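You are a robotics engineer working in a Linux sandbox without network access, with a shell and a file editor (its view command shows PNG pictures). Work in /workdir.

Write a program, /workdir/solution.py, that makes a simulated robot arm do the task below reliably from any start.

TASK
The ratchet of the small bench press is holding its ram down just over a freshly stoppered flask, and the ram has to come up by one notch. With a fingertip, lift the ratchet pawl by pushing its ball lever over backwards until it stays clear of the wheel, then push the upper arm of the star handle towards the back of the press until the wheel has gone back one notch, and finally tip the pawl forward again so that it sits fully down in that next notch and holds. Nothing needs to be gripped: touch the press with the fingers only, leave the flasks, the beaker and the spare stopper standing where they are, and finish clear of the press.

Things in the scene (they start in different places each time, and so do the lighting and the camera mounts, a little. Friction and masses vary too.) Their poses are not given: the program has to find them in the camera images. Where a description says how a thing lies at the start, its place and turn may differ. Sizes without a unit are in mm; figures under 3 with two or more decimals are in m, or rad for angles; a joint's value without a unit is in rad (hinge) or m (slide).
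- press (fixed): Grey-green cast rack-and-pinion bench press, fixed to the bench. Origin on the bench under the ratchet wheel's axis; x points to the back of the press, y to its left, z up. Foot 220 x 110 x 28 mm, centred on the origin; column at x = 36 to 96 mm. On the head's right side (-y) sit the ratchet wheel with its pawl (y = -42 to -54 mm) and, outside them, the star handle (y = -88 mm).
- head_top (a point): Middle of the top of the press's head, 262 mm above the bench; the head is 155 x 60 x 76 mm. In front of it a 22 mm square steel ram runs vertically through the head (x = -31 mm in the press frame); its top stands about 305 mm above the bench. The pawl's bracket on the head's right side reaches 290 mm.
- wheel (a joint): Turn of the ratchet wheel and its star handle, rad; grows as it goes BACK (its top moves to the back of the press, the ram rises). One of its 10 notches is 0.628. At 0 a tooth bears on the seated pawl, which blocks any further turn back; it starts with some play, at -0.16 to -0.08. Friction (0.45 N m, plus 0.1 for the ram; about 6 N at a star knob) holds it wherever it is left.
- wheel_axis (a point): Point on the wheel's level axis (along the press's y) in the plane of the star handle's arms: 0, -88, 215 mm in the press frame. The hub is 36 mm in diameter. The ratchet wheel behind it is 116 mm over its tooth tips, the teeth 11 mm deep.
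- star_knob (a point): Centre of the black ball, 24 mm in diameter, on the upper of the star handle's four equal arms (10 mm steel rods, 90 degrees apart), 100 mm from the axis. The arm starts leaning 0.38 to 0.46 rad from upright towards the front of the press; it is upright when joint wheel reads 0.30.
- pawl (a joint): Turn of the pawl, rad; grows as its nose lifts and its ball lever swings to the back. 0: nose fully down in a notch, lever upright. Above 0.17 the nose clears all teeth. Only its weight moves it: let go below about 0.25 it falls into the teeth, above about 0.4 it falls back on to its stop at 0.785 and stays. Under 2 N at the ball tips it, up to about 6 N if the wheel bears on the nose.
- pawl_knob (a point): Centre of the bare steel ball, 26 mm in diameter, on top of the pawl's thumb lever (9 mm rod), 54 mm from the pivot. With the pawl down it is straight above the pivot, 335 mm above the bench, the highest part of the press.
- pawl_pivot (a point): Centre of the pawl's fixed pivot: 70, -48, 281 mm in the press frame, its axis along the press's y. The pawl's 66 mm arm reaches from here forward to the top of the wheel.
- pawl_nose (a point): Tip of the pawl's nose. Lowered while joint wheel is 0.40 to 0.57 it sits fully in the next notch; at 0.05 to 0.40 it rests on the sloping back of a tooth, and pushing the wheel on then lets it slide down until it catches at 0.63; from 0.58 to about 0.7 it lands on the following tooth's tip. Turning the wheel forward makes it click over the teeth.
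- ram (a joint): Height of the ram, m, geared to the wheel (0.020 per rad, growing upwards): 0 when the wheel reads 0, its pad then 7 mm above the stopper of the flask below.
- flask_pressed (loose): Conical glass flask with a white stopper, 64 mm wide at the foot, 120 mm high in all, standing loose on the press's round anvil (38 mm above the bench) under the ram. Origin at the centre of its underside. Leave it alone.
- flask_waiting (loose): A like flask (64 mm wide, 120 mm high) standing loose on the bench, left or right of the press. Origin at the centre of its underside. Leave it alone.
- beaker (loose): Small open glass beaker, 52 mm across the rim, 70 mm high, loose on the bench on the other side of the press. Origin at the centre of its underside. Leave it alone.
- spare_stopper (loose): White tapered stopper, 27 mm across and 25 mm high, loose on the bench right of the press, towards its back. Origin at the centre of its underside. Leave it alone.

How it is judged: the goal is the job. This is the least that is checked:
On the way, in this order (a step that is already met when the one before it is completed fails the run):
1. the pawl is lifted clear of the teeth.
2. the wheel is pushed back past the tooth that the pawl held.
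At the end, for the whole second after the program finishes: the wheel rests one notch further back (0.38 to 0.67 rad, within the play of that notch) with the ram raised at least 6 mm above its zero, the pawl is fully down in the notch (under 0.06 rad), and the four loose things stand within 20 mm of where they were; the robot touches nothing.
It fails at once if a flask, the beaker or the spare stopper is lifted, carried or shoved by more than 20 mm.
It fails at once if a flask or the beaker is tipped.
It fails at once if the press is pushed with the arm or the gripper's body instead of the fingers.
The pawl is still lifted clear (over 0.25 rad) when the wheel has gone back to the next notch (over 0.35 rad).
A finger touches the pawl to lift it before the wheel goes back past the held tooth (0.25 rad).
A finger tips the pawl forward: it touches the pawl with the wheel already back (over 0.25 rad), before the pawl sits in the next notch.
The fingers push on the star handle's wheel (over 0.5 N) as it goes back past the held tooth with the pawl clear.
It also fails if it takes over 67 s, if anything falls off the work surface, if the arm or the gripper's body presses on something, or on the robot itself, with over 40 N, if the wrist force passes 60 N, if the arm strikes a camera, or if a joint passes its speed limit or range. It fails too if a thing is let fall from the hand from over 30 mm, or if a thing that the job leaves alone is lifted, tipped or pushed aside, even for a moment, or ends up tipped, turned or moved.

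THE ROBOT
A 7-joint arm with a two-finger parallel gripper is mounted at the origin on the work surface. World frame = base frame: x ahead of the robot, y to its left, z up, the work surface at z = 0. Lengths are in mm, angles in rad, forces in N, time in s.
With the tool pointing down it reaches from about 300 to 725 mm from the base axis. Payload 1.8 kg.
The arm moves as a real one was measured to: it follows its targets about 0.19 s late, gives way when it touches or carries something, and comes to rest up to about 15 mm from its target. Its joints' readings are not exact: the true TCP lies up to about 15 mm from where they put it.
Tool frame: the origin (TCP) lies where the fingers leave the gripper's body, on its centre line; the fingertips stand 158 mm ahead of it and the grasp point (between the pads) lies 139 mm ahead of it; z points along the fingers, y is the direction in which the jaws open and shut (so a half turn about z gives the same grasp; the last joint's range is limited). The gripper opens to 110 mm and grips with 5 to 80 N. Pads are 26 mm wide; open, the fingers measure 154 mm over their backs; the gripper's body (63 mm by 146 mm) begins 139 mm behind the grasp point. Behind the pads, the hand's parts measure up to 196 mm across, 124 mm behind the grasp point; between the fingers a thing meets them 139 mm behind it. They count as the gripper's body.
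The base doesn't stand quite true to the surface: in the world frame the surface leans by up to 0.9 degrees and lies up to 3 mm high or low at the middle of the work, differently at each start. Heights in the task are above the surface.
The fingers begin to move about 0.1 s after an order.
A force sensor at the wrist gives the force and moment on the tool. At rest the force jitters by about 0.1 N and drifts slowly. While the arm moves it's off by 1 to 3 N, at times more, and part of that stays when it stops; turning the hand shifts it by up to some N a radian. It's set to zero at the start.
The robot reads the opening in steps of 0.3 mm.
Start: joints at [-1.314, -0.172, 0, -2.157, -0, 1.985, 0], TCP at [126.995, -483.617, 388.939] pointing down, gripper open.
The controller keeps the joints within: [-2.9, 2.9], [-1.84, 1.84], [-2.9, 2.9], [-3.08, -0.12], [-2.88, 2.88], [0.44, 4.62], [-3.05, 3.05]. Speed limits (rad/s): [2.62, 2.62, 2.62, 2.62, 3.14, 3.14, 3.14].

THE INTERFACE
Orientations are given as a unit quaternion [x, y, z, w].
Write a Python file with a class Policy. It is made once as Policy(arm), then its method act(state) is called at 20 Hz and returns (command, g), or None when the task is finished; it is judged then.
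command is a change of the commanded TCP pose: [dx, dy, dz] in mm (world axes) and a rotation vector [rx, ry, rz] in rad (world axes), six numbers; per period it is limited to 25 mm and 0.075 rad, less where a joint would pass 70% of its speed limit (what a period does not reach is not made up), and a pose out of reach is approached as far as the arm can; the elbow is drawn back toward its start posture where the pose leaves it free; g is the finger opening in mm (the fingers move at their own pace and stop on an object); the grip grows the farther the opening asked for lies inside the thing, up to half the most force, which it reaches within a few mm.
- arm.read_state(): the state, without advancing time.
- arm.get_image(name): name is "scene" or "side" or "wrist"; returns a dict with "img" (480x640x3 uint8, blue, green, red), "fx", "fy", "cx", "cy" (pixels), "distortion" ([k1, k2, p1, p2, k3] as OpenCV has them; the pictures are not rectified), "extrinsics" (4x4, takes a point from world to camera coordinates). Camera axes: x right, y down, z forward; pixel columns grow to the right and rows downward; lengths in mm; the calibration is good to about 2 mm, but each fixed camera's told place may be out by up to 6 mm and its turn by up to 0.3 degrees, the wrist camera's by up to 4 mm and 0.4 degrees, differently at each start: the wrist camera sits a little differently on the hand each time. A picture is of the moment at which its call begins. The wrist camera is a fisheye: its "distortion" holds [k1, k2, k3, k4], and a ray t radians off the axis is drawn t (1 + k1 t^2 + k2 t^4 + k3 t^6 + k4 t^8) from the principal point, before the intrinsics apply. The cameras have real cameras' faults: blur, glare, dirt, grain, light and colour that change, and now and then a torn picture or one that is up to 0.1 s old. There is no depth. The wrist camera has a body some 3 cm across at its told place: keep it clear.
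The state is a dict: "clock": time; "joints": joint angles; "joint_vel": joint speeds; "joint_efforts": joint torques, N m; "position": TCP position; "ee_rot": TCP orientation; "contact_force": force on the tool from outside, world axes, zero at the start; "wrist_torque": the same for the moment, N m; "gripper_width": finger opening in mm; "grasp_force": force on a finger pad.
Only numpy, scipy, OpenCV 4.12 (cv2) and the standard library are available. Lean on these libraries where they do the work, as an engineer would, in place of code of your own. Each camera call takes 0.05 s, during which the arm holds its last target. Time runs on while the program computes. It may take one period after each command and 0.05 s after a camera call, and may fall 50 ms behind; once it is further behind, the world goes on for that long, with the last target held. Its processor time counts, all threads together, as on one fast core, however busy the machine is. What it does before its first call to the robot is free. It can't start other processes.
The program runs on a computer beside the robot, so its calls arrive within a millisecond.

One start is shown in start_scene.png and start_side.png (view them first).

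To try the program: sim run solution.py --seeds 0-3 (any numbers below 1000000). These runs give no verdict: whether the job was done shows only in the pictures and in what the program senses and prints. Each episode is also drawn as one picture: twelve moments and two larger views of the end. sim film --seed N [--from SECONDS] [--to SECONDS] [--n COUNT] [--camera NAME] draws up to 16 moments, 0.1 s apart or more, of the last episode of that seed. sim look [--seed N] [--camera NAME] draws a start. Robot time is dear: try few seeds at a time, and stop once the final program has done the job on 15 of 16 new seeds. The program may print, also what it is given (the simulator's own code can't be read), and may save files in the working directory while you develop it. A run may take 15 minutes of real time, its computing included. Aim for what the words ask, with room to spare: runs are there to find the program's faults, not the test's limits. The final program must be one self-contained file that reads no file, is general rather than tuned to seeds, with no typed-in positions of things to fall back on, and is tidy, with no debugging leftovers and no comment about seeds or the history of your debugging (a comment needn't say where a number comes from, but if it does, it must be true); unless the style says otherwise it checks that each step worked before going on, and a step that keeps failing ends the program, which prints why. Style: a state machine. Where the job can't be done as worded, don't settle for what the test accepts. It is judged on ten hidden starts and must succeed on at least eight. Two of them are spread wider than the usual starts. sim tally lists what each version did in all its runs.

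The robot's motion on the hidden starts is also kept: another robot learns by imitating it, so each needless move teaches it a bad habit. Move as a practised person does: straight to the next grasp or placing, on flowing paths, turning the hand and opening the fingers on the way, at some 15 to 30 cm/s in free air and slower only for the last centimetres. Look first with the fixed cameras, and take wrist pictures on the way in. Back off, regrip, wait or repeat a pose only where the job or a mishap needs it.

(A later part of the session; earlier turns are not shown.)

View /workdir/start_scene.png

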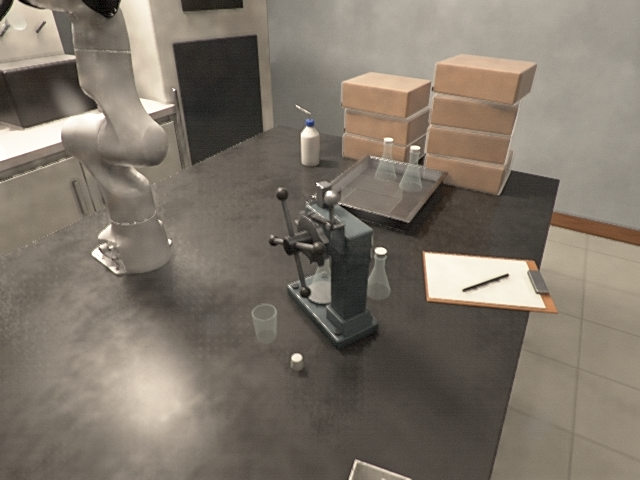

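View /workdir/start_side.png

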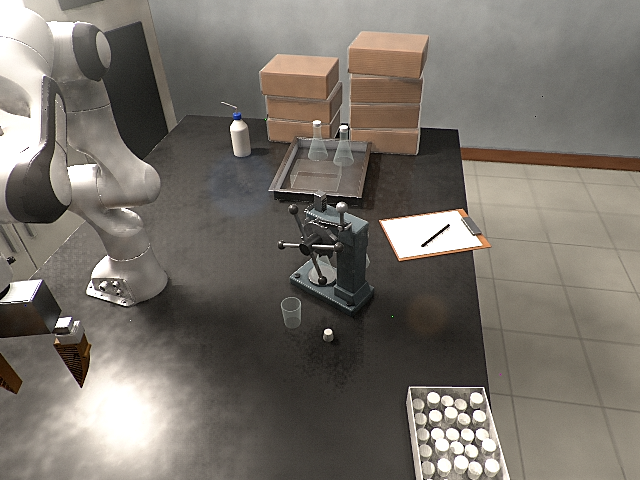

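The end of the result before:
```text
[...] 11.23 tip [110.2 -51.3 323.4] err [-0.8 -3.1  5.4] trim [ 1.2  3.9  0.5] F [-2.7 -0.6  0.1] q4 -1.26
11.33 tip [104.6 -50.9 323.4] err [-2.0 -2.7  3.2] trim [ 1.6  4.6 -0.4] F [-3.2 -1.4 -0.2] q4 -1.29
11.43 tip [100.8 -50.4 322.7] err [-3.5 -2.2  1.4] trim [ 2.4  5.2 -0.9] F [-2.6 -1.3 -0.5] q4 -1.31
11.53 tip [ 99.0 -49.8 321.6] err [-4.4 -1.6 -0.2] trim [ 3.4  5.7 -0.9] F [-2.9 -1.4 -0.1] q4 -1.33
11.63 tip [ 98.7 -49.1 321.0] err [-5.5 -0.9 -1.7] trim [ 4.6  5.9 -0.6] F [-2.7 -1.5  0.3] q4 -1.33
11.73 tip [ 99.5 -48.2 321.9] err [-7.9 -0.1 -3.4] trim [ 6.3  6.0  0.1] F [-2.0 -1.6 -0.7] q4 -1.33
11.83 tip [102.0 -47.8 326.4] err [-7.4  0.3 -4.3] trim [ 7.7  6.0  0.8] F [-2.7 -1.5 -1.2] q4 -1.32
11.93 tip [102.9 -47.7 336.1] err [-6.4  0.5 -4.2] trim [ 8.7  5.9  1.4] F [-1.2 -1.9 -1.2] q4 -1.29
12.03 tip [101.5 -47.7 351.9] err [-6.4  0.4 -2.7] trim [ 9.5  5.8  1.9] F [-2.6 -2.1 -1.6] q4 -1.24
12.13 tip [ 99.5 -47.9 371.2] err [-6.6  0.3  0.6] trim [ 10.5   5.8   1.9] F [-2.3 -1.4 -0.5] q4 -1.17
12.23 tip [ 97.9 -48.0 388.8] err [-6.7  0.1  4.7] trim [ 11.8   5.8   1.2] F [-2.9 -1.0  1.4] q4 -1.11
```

View /workdir/pics/film_19_0.png

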